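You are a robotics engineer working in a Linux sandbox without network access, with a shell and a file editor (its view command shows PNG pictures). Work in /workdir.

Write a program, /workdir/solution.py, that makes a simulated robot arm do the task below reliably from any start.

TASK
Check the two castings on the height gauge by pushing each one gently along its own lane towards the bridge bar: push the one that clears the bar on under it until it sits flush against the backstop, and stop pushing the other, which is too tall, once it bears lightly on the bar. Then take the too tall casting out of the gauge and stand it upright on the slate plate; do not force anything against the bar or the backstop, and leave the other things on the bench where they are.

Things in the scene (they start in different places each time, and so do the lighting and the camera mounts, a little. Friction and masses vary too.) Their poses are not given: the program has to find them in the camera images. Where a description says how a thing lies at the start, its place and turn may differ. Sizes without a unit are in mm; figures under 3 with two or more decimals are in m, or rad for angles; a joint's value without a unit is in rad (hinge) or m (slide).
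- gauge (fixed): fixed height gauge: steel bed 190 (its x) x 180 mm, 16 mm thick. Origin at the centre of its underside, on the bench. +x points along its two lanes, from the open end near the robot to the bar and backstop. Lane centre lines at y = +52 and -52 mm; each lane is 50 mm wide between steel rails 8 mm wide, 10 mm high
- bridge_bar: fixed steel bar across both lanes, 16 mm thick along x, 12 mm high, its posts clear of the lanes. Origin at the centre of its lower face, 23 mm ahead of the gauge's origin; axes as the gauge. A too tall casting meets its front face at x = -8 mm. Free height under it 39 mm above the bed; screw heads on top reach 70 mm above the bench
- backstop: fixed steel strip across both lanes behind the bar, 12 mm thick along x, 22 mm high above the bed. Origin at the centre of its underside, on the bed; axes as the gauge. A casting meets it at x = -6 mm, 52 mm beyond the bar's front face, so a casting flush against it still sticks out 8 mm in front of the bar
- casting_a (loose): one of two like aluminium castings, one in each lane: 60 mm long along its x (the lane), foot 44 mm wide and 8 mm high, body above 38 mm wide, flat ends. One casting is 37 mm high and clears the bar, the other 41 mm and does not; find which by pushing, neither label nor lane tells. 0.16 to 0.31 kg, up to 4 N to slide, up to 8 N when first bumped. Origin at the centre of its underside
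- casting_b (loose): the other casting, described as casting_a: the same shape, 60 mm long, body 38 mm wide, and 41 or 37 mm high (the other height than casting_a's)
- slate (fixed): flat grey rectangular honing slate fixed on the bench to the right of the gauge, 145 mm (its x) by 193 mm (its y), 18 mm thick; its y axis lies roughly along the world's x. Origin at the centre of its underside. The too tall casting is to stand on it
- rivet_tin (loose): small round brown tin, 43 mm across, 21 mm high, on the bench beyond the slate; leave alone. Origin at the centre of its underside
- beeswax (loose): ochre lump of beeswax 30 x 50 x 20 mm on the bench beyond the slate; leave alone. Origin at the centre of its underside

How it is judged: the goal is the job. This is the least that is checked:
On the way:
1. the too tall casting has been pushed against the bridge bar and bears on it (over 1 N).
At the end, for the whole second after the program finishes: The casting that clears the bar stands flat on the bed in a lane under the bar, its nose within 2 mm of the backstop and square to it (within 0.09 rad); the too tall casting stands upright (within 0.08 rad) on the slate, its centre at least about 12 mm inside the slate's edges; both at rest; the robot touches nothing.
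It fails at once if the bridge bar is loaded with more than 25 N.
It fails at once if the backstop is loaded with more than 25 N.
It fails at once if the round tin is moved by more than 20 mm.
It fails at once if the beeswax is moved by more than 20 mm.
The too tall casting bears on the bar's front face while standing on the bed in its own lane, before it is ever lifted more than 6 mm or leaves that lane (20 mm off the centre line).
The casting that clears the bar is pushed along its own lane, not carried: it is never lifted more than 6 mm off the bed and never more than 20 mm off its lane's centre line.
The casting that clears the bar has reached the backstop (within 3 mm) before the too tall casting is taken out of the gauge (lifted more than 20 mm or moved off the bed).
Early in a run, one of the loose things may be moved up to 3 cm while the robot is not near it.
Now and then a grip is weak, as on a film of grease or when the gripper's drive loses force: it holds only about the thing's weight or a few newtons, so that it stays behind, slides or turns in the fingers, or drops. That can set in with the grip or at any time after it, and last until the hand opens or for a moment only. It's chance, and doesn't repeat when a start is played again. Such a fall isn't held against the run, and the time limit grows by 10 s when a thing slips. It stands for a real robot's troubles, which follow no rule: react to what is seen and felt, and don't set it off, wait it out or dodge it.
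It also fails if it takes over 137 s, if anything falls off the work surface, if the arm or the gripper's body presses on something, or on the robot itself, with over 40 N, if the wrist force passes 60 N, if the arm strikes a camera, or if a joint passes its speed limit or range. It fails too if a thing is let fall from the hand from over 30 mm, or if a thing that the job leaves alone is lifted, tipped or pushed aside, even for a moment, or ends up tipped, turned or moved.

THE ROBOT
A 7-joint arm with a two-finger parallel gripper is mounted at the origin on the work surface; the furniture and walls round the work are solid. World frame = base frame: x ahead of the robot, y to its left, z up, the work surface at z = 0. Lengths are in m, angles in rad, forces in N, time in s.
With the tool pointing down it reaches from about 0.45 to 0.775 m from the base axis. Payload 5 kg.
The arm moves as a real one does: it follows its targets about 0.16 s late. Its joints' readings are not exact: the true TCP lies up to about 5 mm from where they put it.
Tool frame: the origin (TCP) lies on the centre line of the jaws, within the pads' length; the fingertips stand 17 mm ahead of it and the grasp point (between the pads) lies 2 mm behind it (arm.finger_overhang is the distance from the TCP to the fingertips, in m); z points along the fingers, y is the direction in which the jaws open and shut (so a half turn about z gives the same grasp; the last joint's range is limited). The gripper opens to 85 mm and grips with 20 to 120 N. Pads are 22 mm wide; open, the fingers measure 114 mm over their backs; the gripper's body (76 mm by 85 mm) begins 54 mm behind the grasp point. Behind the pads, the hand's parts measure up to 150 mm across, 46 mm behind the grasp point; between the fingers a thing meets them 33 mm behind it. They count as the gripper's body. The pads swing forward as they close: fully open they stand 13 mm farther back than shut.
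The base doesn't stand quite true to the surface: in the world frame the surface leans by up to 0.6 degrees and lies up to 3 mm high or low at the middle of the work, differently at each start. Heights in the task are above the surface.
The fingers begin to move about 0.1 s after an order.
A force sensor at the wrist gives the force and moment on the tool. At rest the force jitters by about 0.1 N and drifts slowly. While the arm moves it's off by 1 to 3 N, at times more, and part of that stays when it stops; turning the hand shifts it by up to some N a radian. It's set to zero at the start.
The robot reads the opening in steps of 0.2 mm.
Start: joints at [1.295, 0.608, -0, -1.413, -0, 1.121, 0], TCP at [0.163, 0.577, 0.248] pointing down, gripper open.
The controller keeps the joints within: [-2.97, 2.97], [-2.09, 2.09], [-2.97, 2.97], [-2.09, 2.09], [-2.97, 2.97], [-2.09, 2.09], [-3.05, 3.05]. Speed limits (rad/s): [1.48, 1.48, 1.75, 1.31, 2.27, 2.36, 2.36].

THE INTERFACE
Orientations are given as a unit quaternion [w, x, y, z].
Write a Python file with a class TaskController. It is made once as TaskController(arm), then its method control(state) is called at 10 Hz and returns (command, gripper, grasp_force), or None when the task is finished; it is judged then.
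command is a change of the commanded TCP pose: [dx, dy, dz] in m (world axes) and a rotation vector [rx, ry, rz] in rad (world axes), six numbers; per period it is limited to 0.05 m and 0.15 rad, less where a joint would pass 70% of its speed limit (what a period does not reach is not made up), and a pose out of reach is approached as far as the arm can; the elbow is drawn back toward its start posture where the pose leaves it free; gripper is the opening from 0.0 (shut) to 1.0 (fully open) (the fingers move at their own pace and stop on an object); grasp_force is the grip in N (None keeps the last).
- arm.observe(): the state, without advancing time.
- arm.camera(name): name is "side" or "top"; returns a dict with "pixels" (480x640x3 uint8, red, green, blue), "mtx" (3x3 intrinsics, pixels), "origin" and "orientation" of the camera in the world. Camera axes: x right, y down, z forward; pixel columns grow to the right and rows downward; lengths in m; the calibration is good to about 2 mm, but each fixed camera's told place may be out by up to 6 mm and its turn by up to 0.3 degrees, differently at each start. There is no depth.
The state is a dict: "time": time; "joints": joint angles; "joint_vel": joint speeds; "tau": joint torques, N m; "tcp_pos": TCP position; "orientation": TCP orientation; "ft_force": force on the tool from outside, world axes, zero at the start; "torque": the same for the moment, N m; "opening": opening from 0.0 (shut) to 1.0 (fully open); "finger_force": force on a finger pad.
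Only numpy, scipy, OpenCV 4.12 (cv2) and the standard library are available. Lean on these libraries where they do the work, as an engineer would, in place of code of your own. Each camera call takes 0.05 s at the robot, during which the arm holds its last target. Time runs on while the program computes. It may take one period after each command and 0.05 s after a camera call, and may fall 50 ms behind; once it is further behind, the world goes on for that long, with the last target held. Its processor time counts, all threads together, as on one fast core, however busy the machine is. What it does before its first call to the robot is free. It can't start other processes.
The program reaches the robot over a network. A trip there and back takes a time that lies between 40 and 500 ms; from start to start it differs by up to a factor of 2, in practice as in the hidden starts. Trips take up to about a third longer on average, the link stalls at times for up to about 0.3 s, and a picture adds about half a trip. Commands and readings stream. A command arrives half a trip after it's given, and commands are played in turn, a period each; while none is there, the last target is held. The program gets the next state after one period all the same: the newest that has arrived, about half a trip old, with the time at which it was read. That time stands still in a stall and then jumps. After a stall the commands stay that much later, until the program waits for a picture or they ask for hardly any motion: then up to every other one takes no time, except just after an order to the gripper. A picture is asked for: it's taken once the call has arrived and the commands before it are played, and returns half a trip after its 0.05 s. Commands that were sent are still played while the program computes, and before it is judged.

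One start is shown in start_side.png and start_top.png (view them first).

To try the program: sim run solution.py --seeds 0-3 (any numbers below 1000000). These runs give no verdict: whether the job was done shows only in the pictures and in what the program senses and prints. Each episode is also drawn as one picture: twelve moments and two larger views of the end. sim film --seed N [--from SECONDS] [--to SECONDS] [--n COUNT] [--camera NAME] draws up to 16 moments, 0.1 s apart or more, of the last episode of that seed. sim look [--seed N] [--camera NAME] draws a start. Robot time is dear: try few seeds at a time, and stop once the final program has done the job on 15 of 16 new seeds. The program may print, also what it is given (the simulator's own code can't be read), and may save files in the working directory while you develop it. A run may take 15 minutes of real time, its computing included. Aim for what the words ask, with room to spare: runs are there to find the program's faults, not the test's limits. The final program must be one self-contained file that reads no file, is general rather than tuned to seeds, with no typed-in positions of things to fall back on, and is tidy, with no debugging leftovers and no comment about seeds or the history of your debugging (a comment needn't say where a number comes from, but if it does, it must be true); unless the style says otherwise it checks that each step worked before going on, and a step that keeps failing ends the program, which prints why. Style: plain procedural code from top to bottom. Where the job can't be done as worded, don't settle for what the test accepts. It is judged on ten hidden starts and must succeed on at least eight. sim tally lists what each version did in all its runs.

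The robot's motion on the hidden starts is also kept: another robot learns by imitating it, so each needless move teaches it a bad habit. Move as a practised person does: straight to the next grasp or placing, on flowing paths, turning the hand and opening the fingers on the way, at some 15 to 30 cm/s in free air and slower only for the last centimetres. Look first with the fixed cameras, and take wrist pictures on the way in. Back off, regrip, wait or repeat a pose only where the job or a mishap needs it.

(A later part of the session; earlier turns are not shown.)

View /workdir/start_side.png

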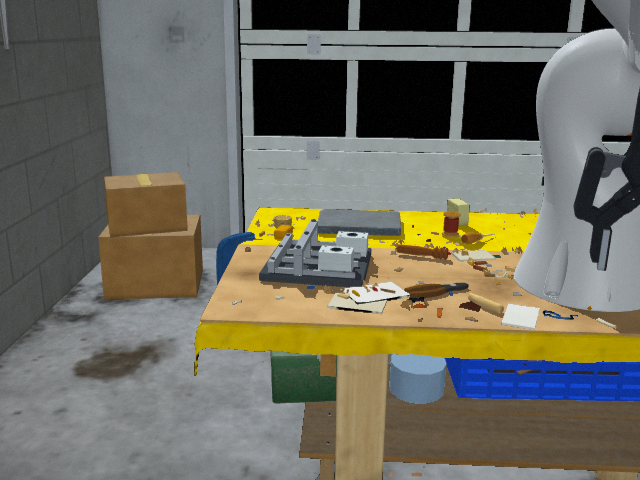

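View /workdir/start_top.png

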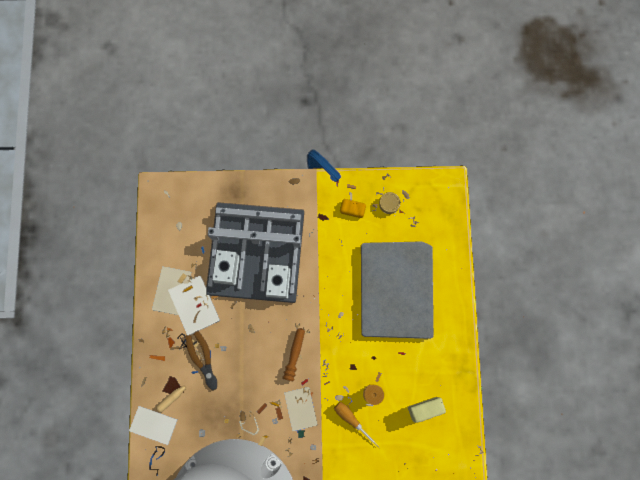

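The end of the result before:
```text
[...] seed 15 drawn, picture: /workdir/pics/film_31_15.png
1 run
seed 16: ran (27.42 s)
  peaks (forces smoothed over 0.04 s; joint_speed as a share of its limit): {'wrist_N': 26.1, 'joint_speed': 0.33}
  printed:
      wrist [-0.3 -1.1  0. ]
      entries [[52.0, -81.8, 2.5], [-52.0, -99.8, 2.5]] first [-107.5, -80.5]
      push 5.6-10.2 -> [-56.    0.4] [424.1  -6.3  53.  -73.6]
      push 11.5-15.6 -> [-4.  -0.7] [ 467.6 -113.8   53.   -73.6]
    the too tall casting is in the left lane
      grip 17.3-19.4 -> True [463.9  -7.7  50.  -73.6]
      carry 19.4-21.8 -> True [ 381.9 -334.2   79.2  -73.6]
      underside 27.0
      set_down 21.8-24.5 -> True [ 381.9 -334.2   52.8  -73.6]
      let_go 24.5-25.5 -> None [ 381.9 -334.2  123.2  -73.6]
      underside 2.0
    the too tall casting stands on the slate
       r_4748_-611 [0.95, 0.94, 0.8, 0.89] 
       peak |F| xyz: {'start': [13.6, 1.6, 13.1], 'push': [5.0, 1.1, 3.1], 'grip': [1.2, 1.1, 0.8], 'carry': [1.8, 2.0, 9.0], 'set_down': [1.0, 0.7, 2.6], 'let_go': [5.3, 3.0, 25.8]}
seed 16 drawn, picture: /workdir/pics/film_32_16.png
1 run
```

```bash
cd /workdir; sim run solution.py --seeds 100-107
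```

```text
seed 100: ran (29.53 s)
  peaks (forces smoothed over 0.04 s; joint_speed as a share of its limit): {'wrist_N': 19.42, 'joint_speed': 0.35}
  printed:
    the too tall casting is in the right lane
    the too tall casting stands on the slate
seed 101: ran (30.7 s)
  peaks (forces smoothed over 0.04 s; joint_speed as a share of its limit): {'wrist_N': 29.68, 'joint_speed': 0.32}
  printed:
    the too tall casting is in the left lane
    the too tall casting stands on the slate
seed 102: ran (25.87 s)
  peaks (forces smoothed over 0.04 s; joint_speed as a share of its limit): {'wrist_N': 20.37, 'joint_speed': 0.32}
  printed:
    the too tall casting is in the left lane
    the too tall casting stands on the slate
seed 103: ran (32.51 s)
  peaks (forces smoothed over 0.04 s; joint_speed as a share of its limit): {'wrist_N': 17.05, 'joint_speed': 0.32}
  printed:
    the too tall casting is in the right lane
    the too tall casting stands on the slate
seed 104: ran (37.08 s)
  peaks (forces smoothed over 0.04 s; joint_speed as a share of its limit): {'wrist_N': 18.62, 'joint_speed': 0.39}
  printed:
    the too tall casting is in the right lane
    the too tall casting stands on the slate
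seed 105: ran (27.72 s)
  peaks (forces smoothed over 0.04 s; joint_speed as a share of its limit): {'wrist_N': 28.21, 'joint_speed': 0.35}
  printed:
    the too tall casting is in the left lane
    the too tall casting stands on the slate
seed 106: ran (28.8 s)
  peaks (forces smoothed over 0.04 s; joint_speed as a share of its limit): {'wrist_N': 22.21, 'joint_speed': 0.35}
  printed:
    the too tall casting is in the right lane
    the too tall casting stands on the slate
seed 107: ran (31.4 s)
  peaks (forces smoothed over 0.04 s; joint_speed as a share of its limit): {'wrist_N': 22.34, 'joint_speed': 0.31}
  printed:
    the too tall casting is in the left lane
    the too tall casting stands on the slate
seed 100 drawn, picture: /workdir/pics/film_40_100.png
seed 101 drawn, picture: /workdir/pics/film_40_101.png
seed 102 drawn, picture: /workdir/pics/film_40_102.png
seed 103 drawn, picture: /workdir/pics/film_40_103.png
seed 104 drawn, picture: /workdir/pics/film_40_104.png
seed 105 drawn, picture: /workdir/pics/film_40_105.png
seed 106 drawn, picture: /workdir/pics/film_40_106.png
seed 107 drawn, picture: /workdir/pics/film_40_107.png
8 run
```

```bash
cd /workdir; sim run solution.py --seeds 108-115 | grep -v drawn; python3 - <<'E'
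import cv2,glob,numpy as np
T=[]
for s in range(100,116):
    im=cv2.imread(glob.glob(f"pics/film_*_{s}.png")[0]); c=cv2.resize(im[675+170:675+330,790:1010],None,fx=2.2,fy=2.2,interpolation=cv2.INTER_CUBIC)
    cv2.putText(c,str(s),(5,20),0,.7,(0,0,255),2); T.append(c)
cv2.imwrite("S.png",np.vstack([np.hstack(T[i:i+4]) for i in range(0,16,4)]))
T=[]
for s in range(100,116):
    im=cv2.imread(glob.glob(f"pics/film_*_{s}.png")[0]); c=cv2.resize(im[675+130:675+290,130:350],None,fx=2.2,fy=2.2,interpolation=cv2.INTER_CUBIC)
    cv2.putText(c,str(s),(5,20),0,.7,(0,0,255),2); T.append(c)
cv2.imwrite("T.png",np.vstack([np.hstack(T[i:i+4]) for i in range(0,16,4)]))
E
```

View /workdir/S.png

View /workdir/T.png

```text
seed 108: ran (30.37 s)
  peaks (forces smoothed over 0.04 s; joint_speed as a share of its limit): {'wrist_N': 20.52, 'joint_speed': 0.31}
  printed:
    the too tall casting is in the left lane
    the too tall casting stands on the slate
seed 109: ran (39.39 s)
  peaks (forces smoothed over 0.04 s; joint_speed as a share of its limit): {'wrist_N': 22.09, 'joint_speed': 0.35}
  printed:
    the too tall casting is in the right lane
    the too tall casting stands on the slate
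seed 110: ran (33.17 s)
  peaks (forces smoothed over 0.04 s; joint_speed as a share of its limit): {'wrist_N': 26.75, 'joint_speed': 0.34}
  printed:
    the too tall casting is in the right lane
    the too tall casting stands on the slate
seed 111: ran (34.39 s)
  peaks (forces smoothed over 0.04 s; joint_speed as a share of its limit): {'wrist_N': 27.84, 'joint_speed': 0.32}
  printed:
    the too tall casting is in the right lane
    the too tall casting stands on the slate
seed 112: ran (33.7 s)
  peaks (forces smoothed over 0.04 s; joint_speed as a share of its limit): {'wrist_N': 21.4, 'joint_speed': 0.36}
  printed:
    the too tall casting is in the right lane
    the too tall casting stands on the slate
seed 113: ran (35.58 s)
  peaks (forces smoothed over 0.04 s; joint_speed as a share of its limit): {'wrist_N': 22.47, 'joint_speed': 0.34}
  printed:
    the too tall casting is in the left lane
    the too tall casting stands on the slate
seed 114: ran (29.28 s)
  peaks (forces smoothed over 0.04 s; joint_speed as a share of its limit): {'wrist_N': 47.06, 'joint_speed': 0.32}
  printed:
    the too tall casting is in the right lane
    the too tall casting stands on the slate
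seed 115: ran (33.27 s)
  peaks (forces smoothed over 0.04 s; joint_speed as a share of its limit): {'wrist_N': 24.83, 'joint_speed': 0.32}
  printed:
    the too tall casting is in the left lane
    the too tall casting stands on the slate
8 run
```

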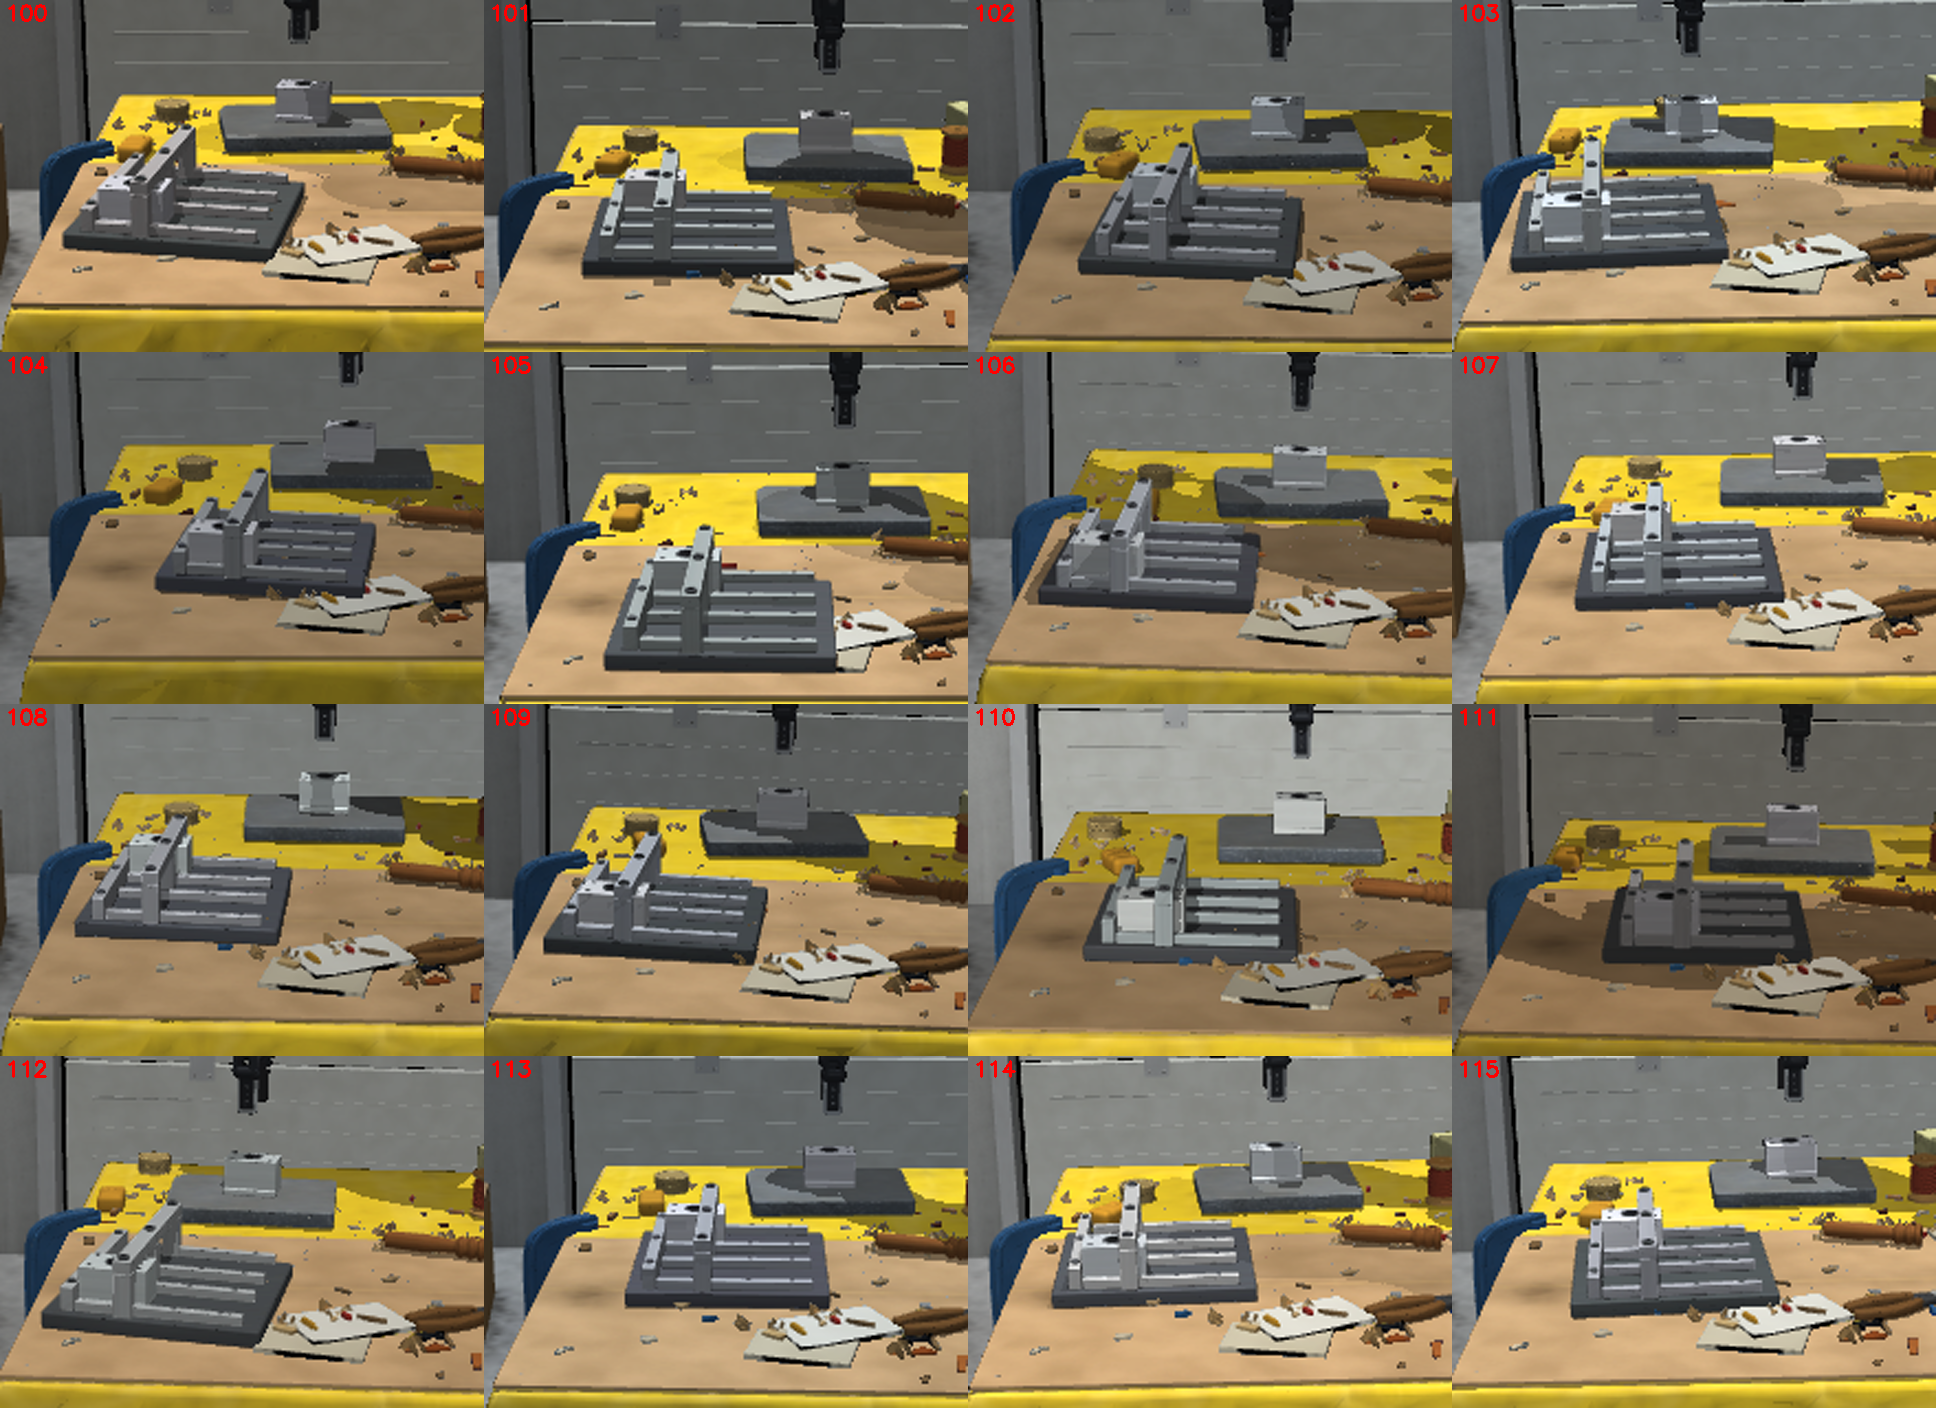

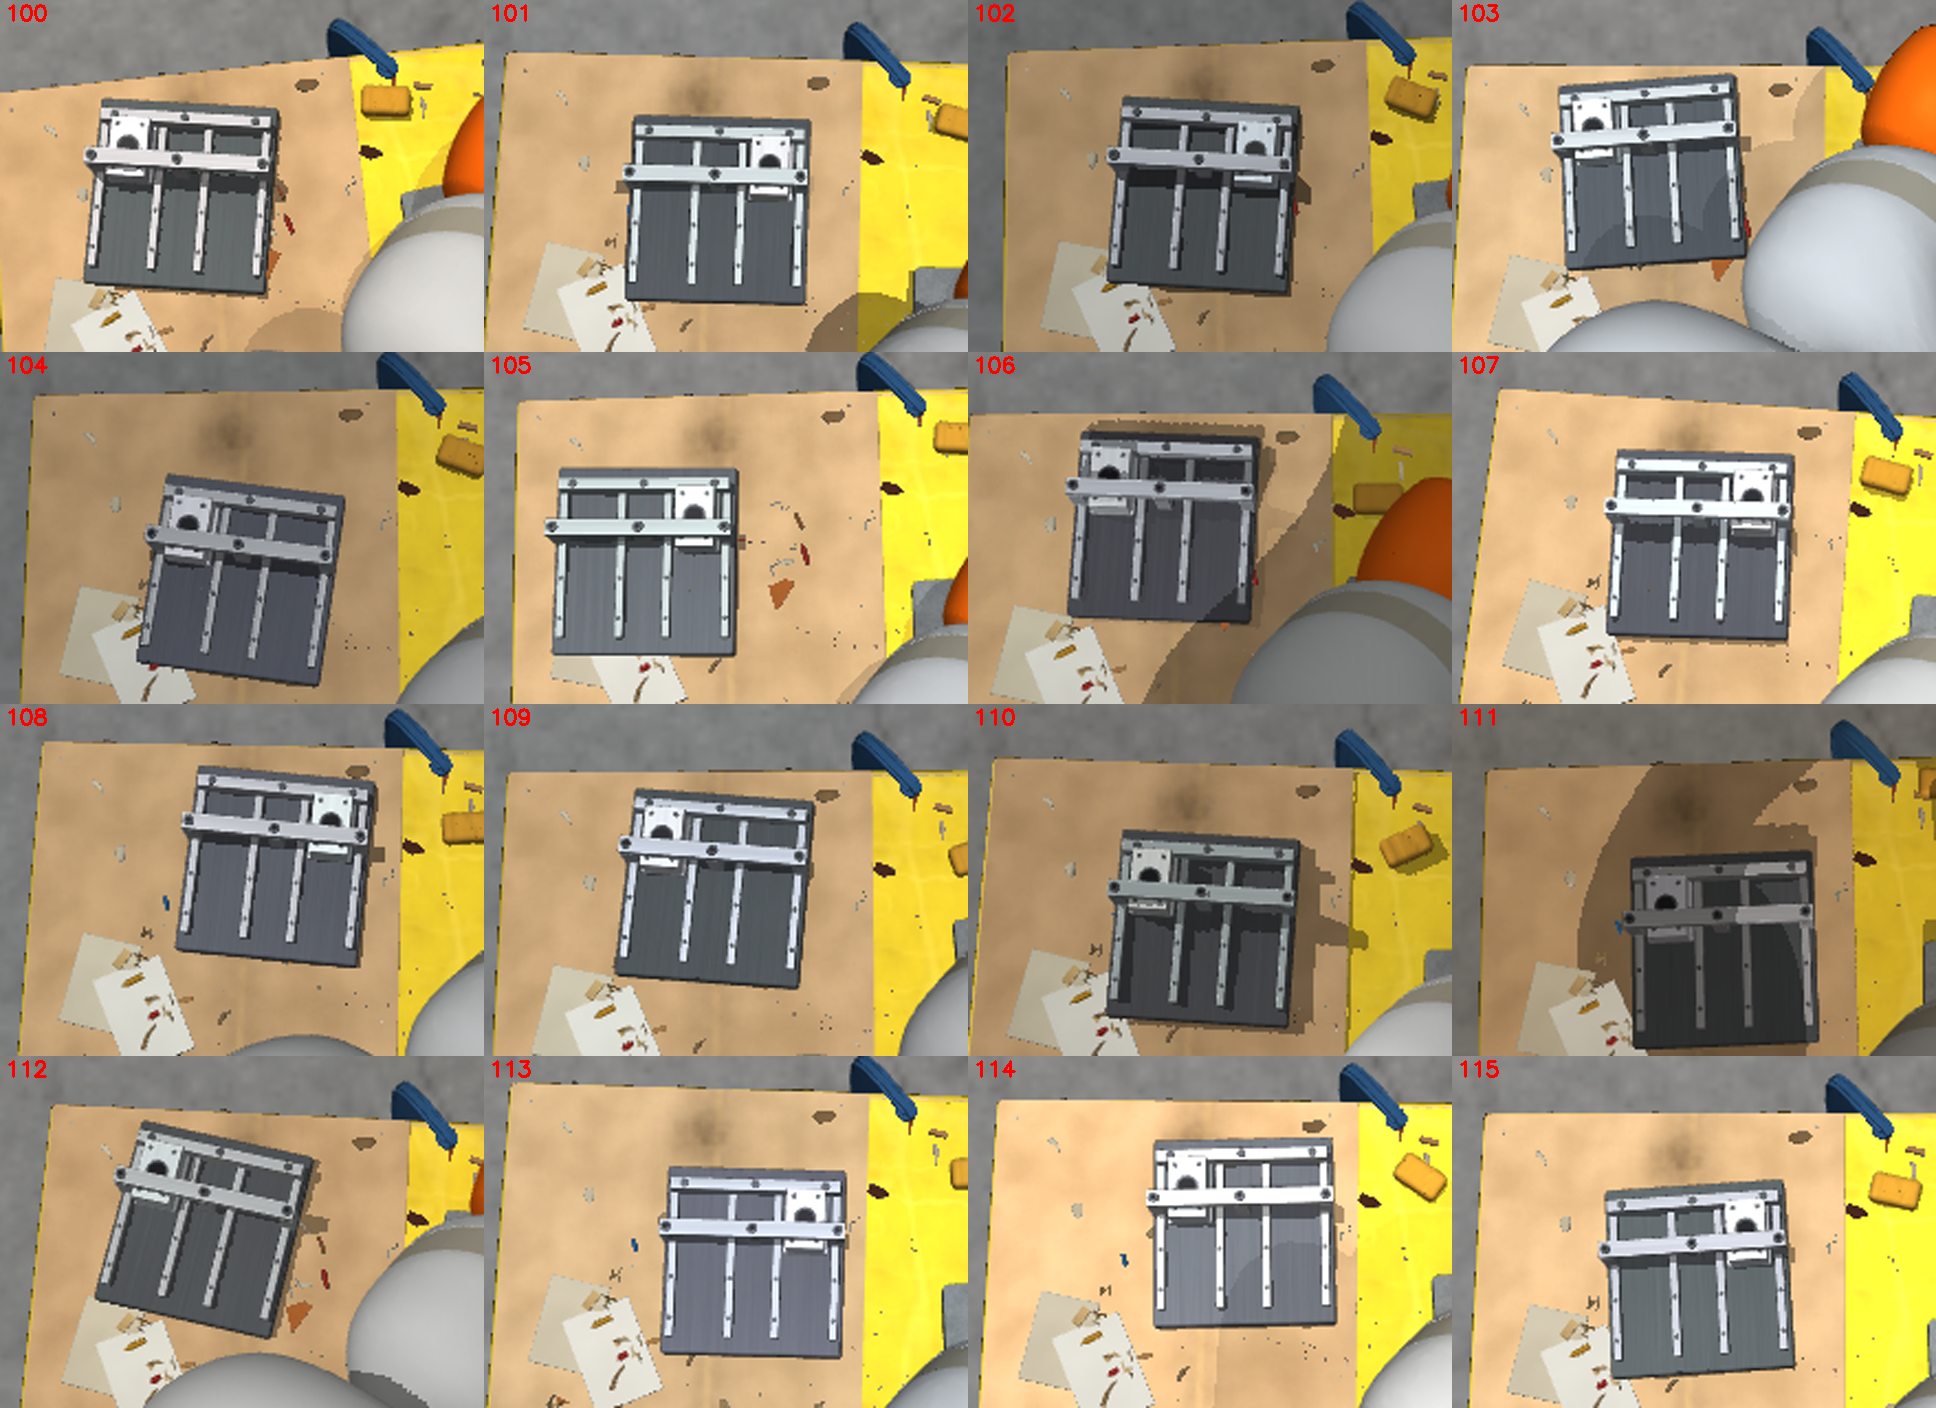

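```bash
cd /workdir; cat solution.py tail.py > dbg.py; sim run dbg.py --seeds 114
```

```text
seed 114: ran (31.41 s)
  peaks (forces smoothed over 0.04 s; joint_speed as a share of its limit): {'wrist_N': 19.75, 'joint_speed': 0.32}
  printed:
      wrist [ 0.1  0.4 -0. ]
      entries [[52.0, -83.1, 1.1], [-52.5, -74.7, 1.4]] first [-83.5, -74.0]
      push 5.8-14.7 -> [-4.   6.6] [514.3  -8.2  53.   31.1]
      push 16.1-18.8 -> [-56.   -0.5] [ 465.2 -114.7   53.    31.1]
    the too tall casting is in the right lane
      grip 20.2-22.4 -> True [ 505.2 -110.2   50.    31.1]
      carry 22.4-24.4 -> True [ 385.6 -323.2   80.5   31.1]
      underside 27.5
      set_down 24.4-28.4 -> True [ 385.6 -323.2   52.4   31.1]
      let_go 28.4-29.4 -> None [ 385.6 -323.2  122.8   31.1]
      underside 4.0
    the too tall casting stands on the slate
       r_5120_-607 [0.93, 0.93, 0.92, 0.9] 
       peak |F| xyz: {'start': [14.4, 1.7, 12.9], 'push': [4.8, 1.4, 3.5], 'grip': [1.1, 0.8, 0.8], 'carry': [1.4, 1.9, 4.7], 'set_down': [0.8, 0.6, 2.8], 'let_go': [4.0, 2.3, 19.5]}
seed 114 drawn, picture: /workdir/pics/film_49_114.png
1 run
```

```bash
cd /workdir; python3 - <<'E'
import cv2,glob,numpy as np
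R=[]
for f in sorted(glob.glob("pics/film_*_114.png")):
    im=cv2.imread(f); print(f); T=[]
    for k in range(6,12):
        t=im[k//4*225:k//4*225+225,k%4*300:k%4*300+300]; c=cv2.resize(t[70:160,105:185],None,fx=4,fy=4,interpolation=cv2.INTER_CUBIC); c[:16,:80]=t[:16,:80]; T.append(c)
    R.append(np.hstack(T))
cv2.imwrite("S.png",np.vstack(R))
E
sim tally | tail -30; mkdir -p dev; mv an.py crop.py dbg.py exp.py ft.py i?.py inj.py m?.py probe.py rect.py show.py sv.py tail.py ut.py vis.py vt.py wf.py wr.py data dev/; ls
```

View /workdir/S.png

```text
pics/film_48_114.png
pics/film_49_114.png
versions 1-2: 9 runs
version 3, dbg.py: 2 runs, on seeds 0-1; peak wrist force 61 N, highest fall 0 mm, largest shift of a thing to be left alone 0 mm
version 4, exp.py: 5 runs, on seeds 0-4; peak wrist force 61 N, highest fall 0 mm, largest shift of a thing to be left alone 0 mm
version 5, dbg.py: 4 runs, on seeds 0-1,3-4; peak wrist force 31 N, highest fall 0 mm, largest shift of a thing to be left alone 0 mm
version 6, dbg.py: 6 runs, on seeds 5-10; peak wrist force 26 N, highest fall 0 mm, largest shift of a thing to be left alone 0 mm
version 7, i1.py: 1 runs, on seeds 11; peak wrist force 17 N, highest fall 0 mm, largest shift of a thing to be left alone 0 mm
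version 8, i2.py: 1 runs, on seeds 12; peak wrist force 26 N, highest fall 0 mm, largest shift of a thing to be left alone 0 mm
version 9, i3.py: 1 runs, on seeds 13; peak wrist force 25 N, highest fall 13 mm, largest shift of a thing to be left alone 0 mm
version 10, i4.py: 1 runs, on seeds 14; peak wrist force 20 N, highest fall 26 mm, largest shift of a thing to be left alone 0 mm
version 11, m1.py: 1 runs, on seeds 15; peak wrist force 18 N, highest fall 0 mm, largest shift of a thing to be left alone 0 mm
version 12, m2.py: 1 runs, on seeds 16; peak wrist force 26 N, highest fall 0 mm, largest shift of a thing to be left alone 0 mm
version 13, solution.py as it stands: 16 runs, on seeds 100-115; peak wrist force 47 N, highest fall 0 mm, largest shift of a thing to be left alone 0 mm
version 14, dbg.py: 1 runs, on seeds 114; peak wrist force 20 N, highest fall 0 mm, largest shift of a thing to be left alone 0 mm
S.png
T.png
dev
pics
solution.py
start_side.png
start_top.png
```

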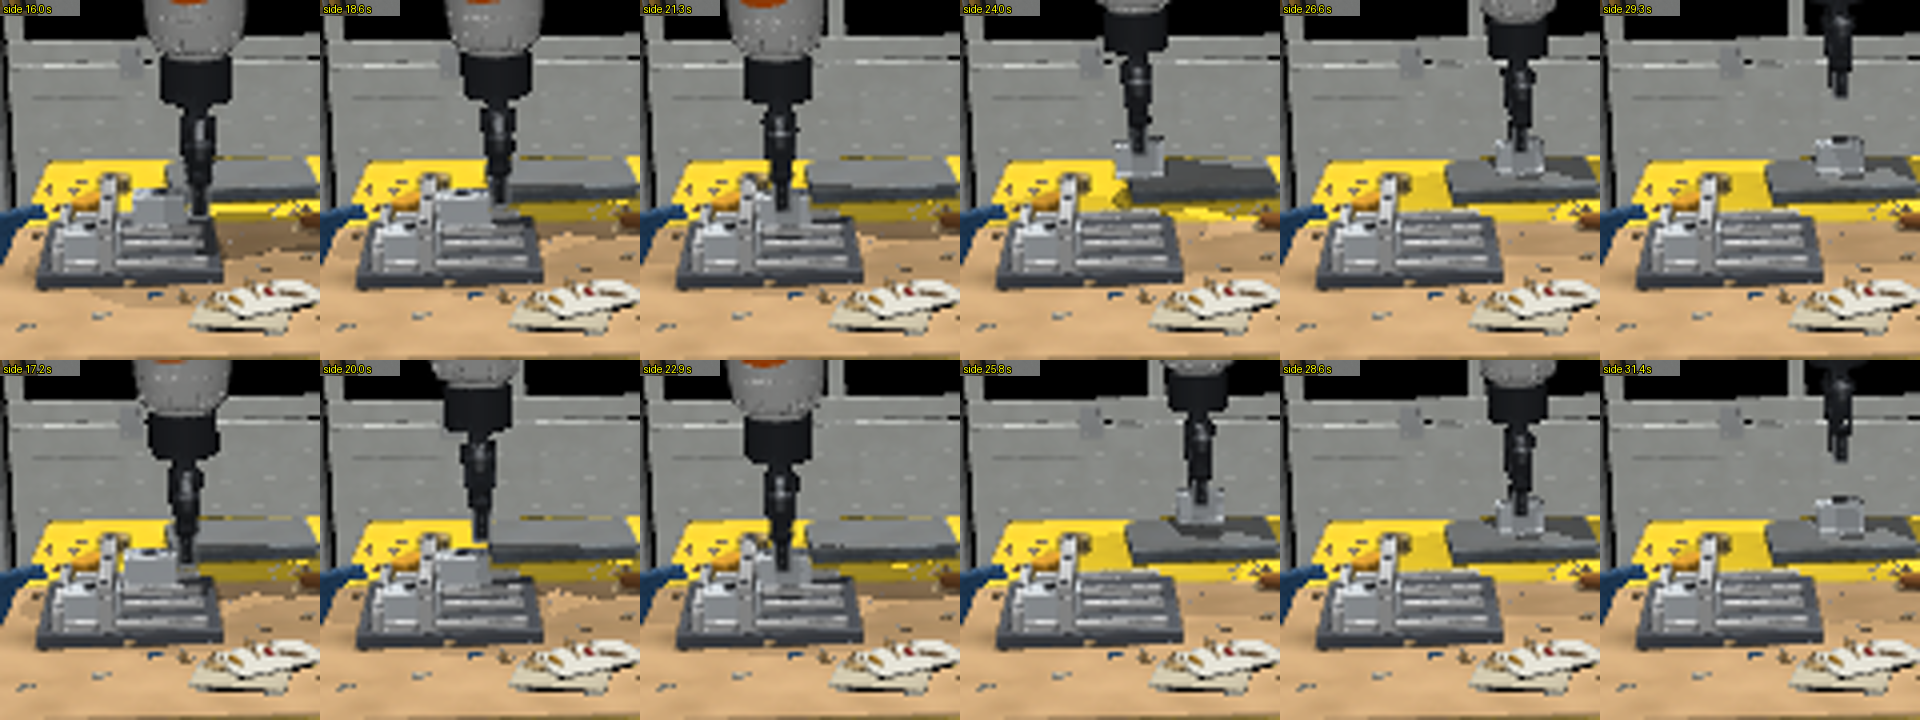

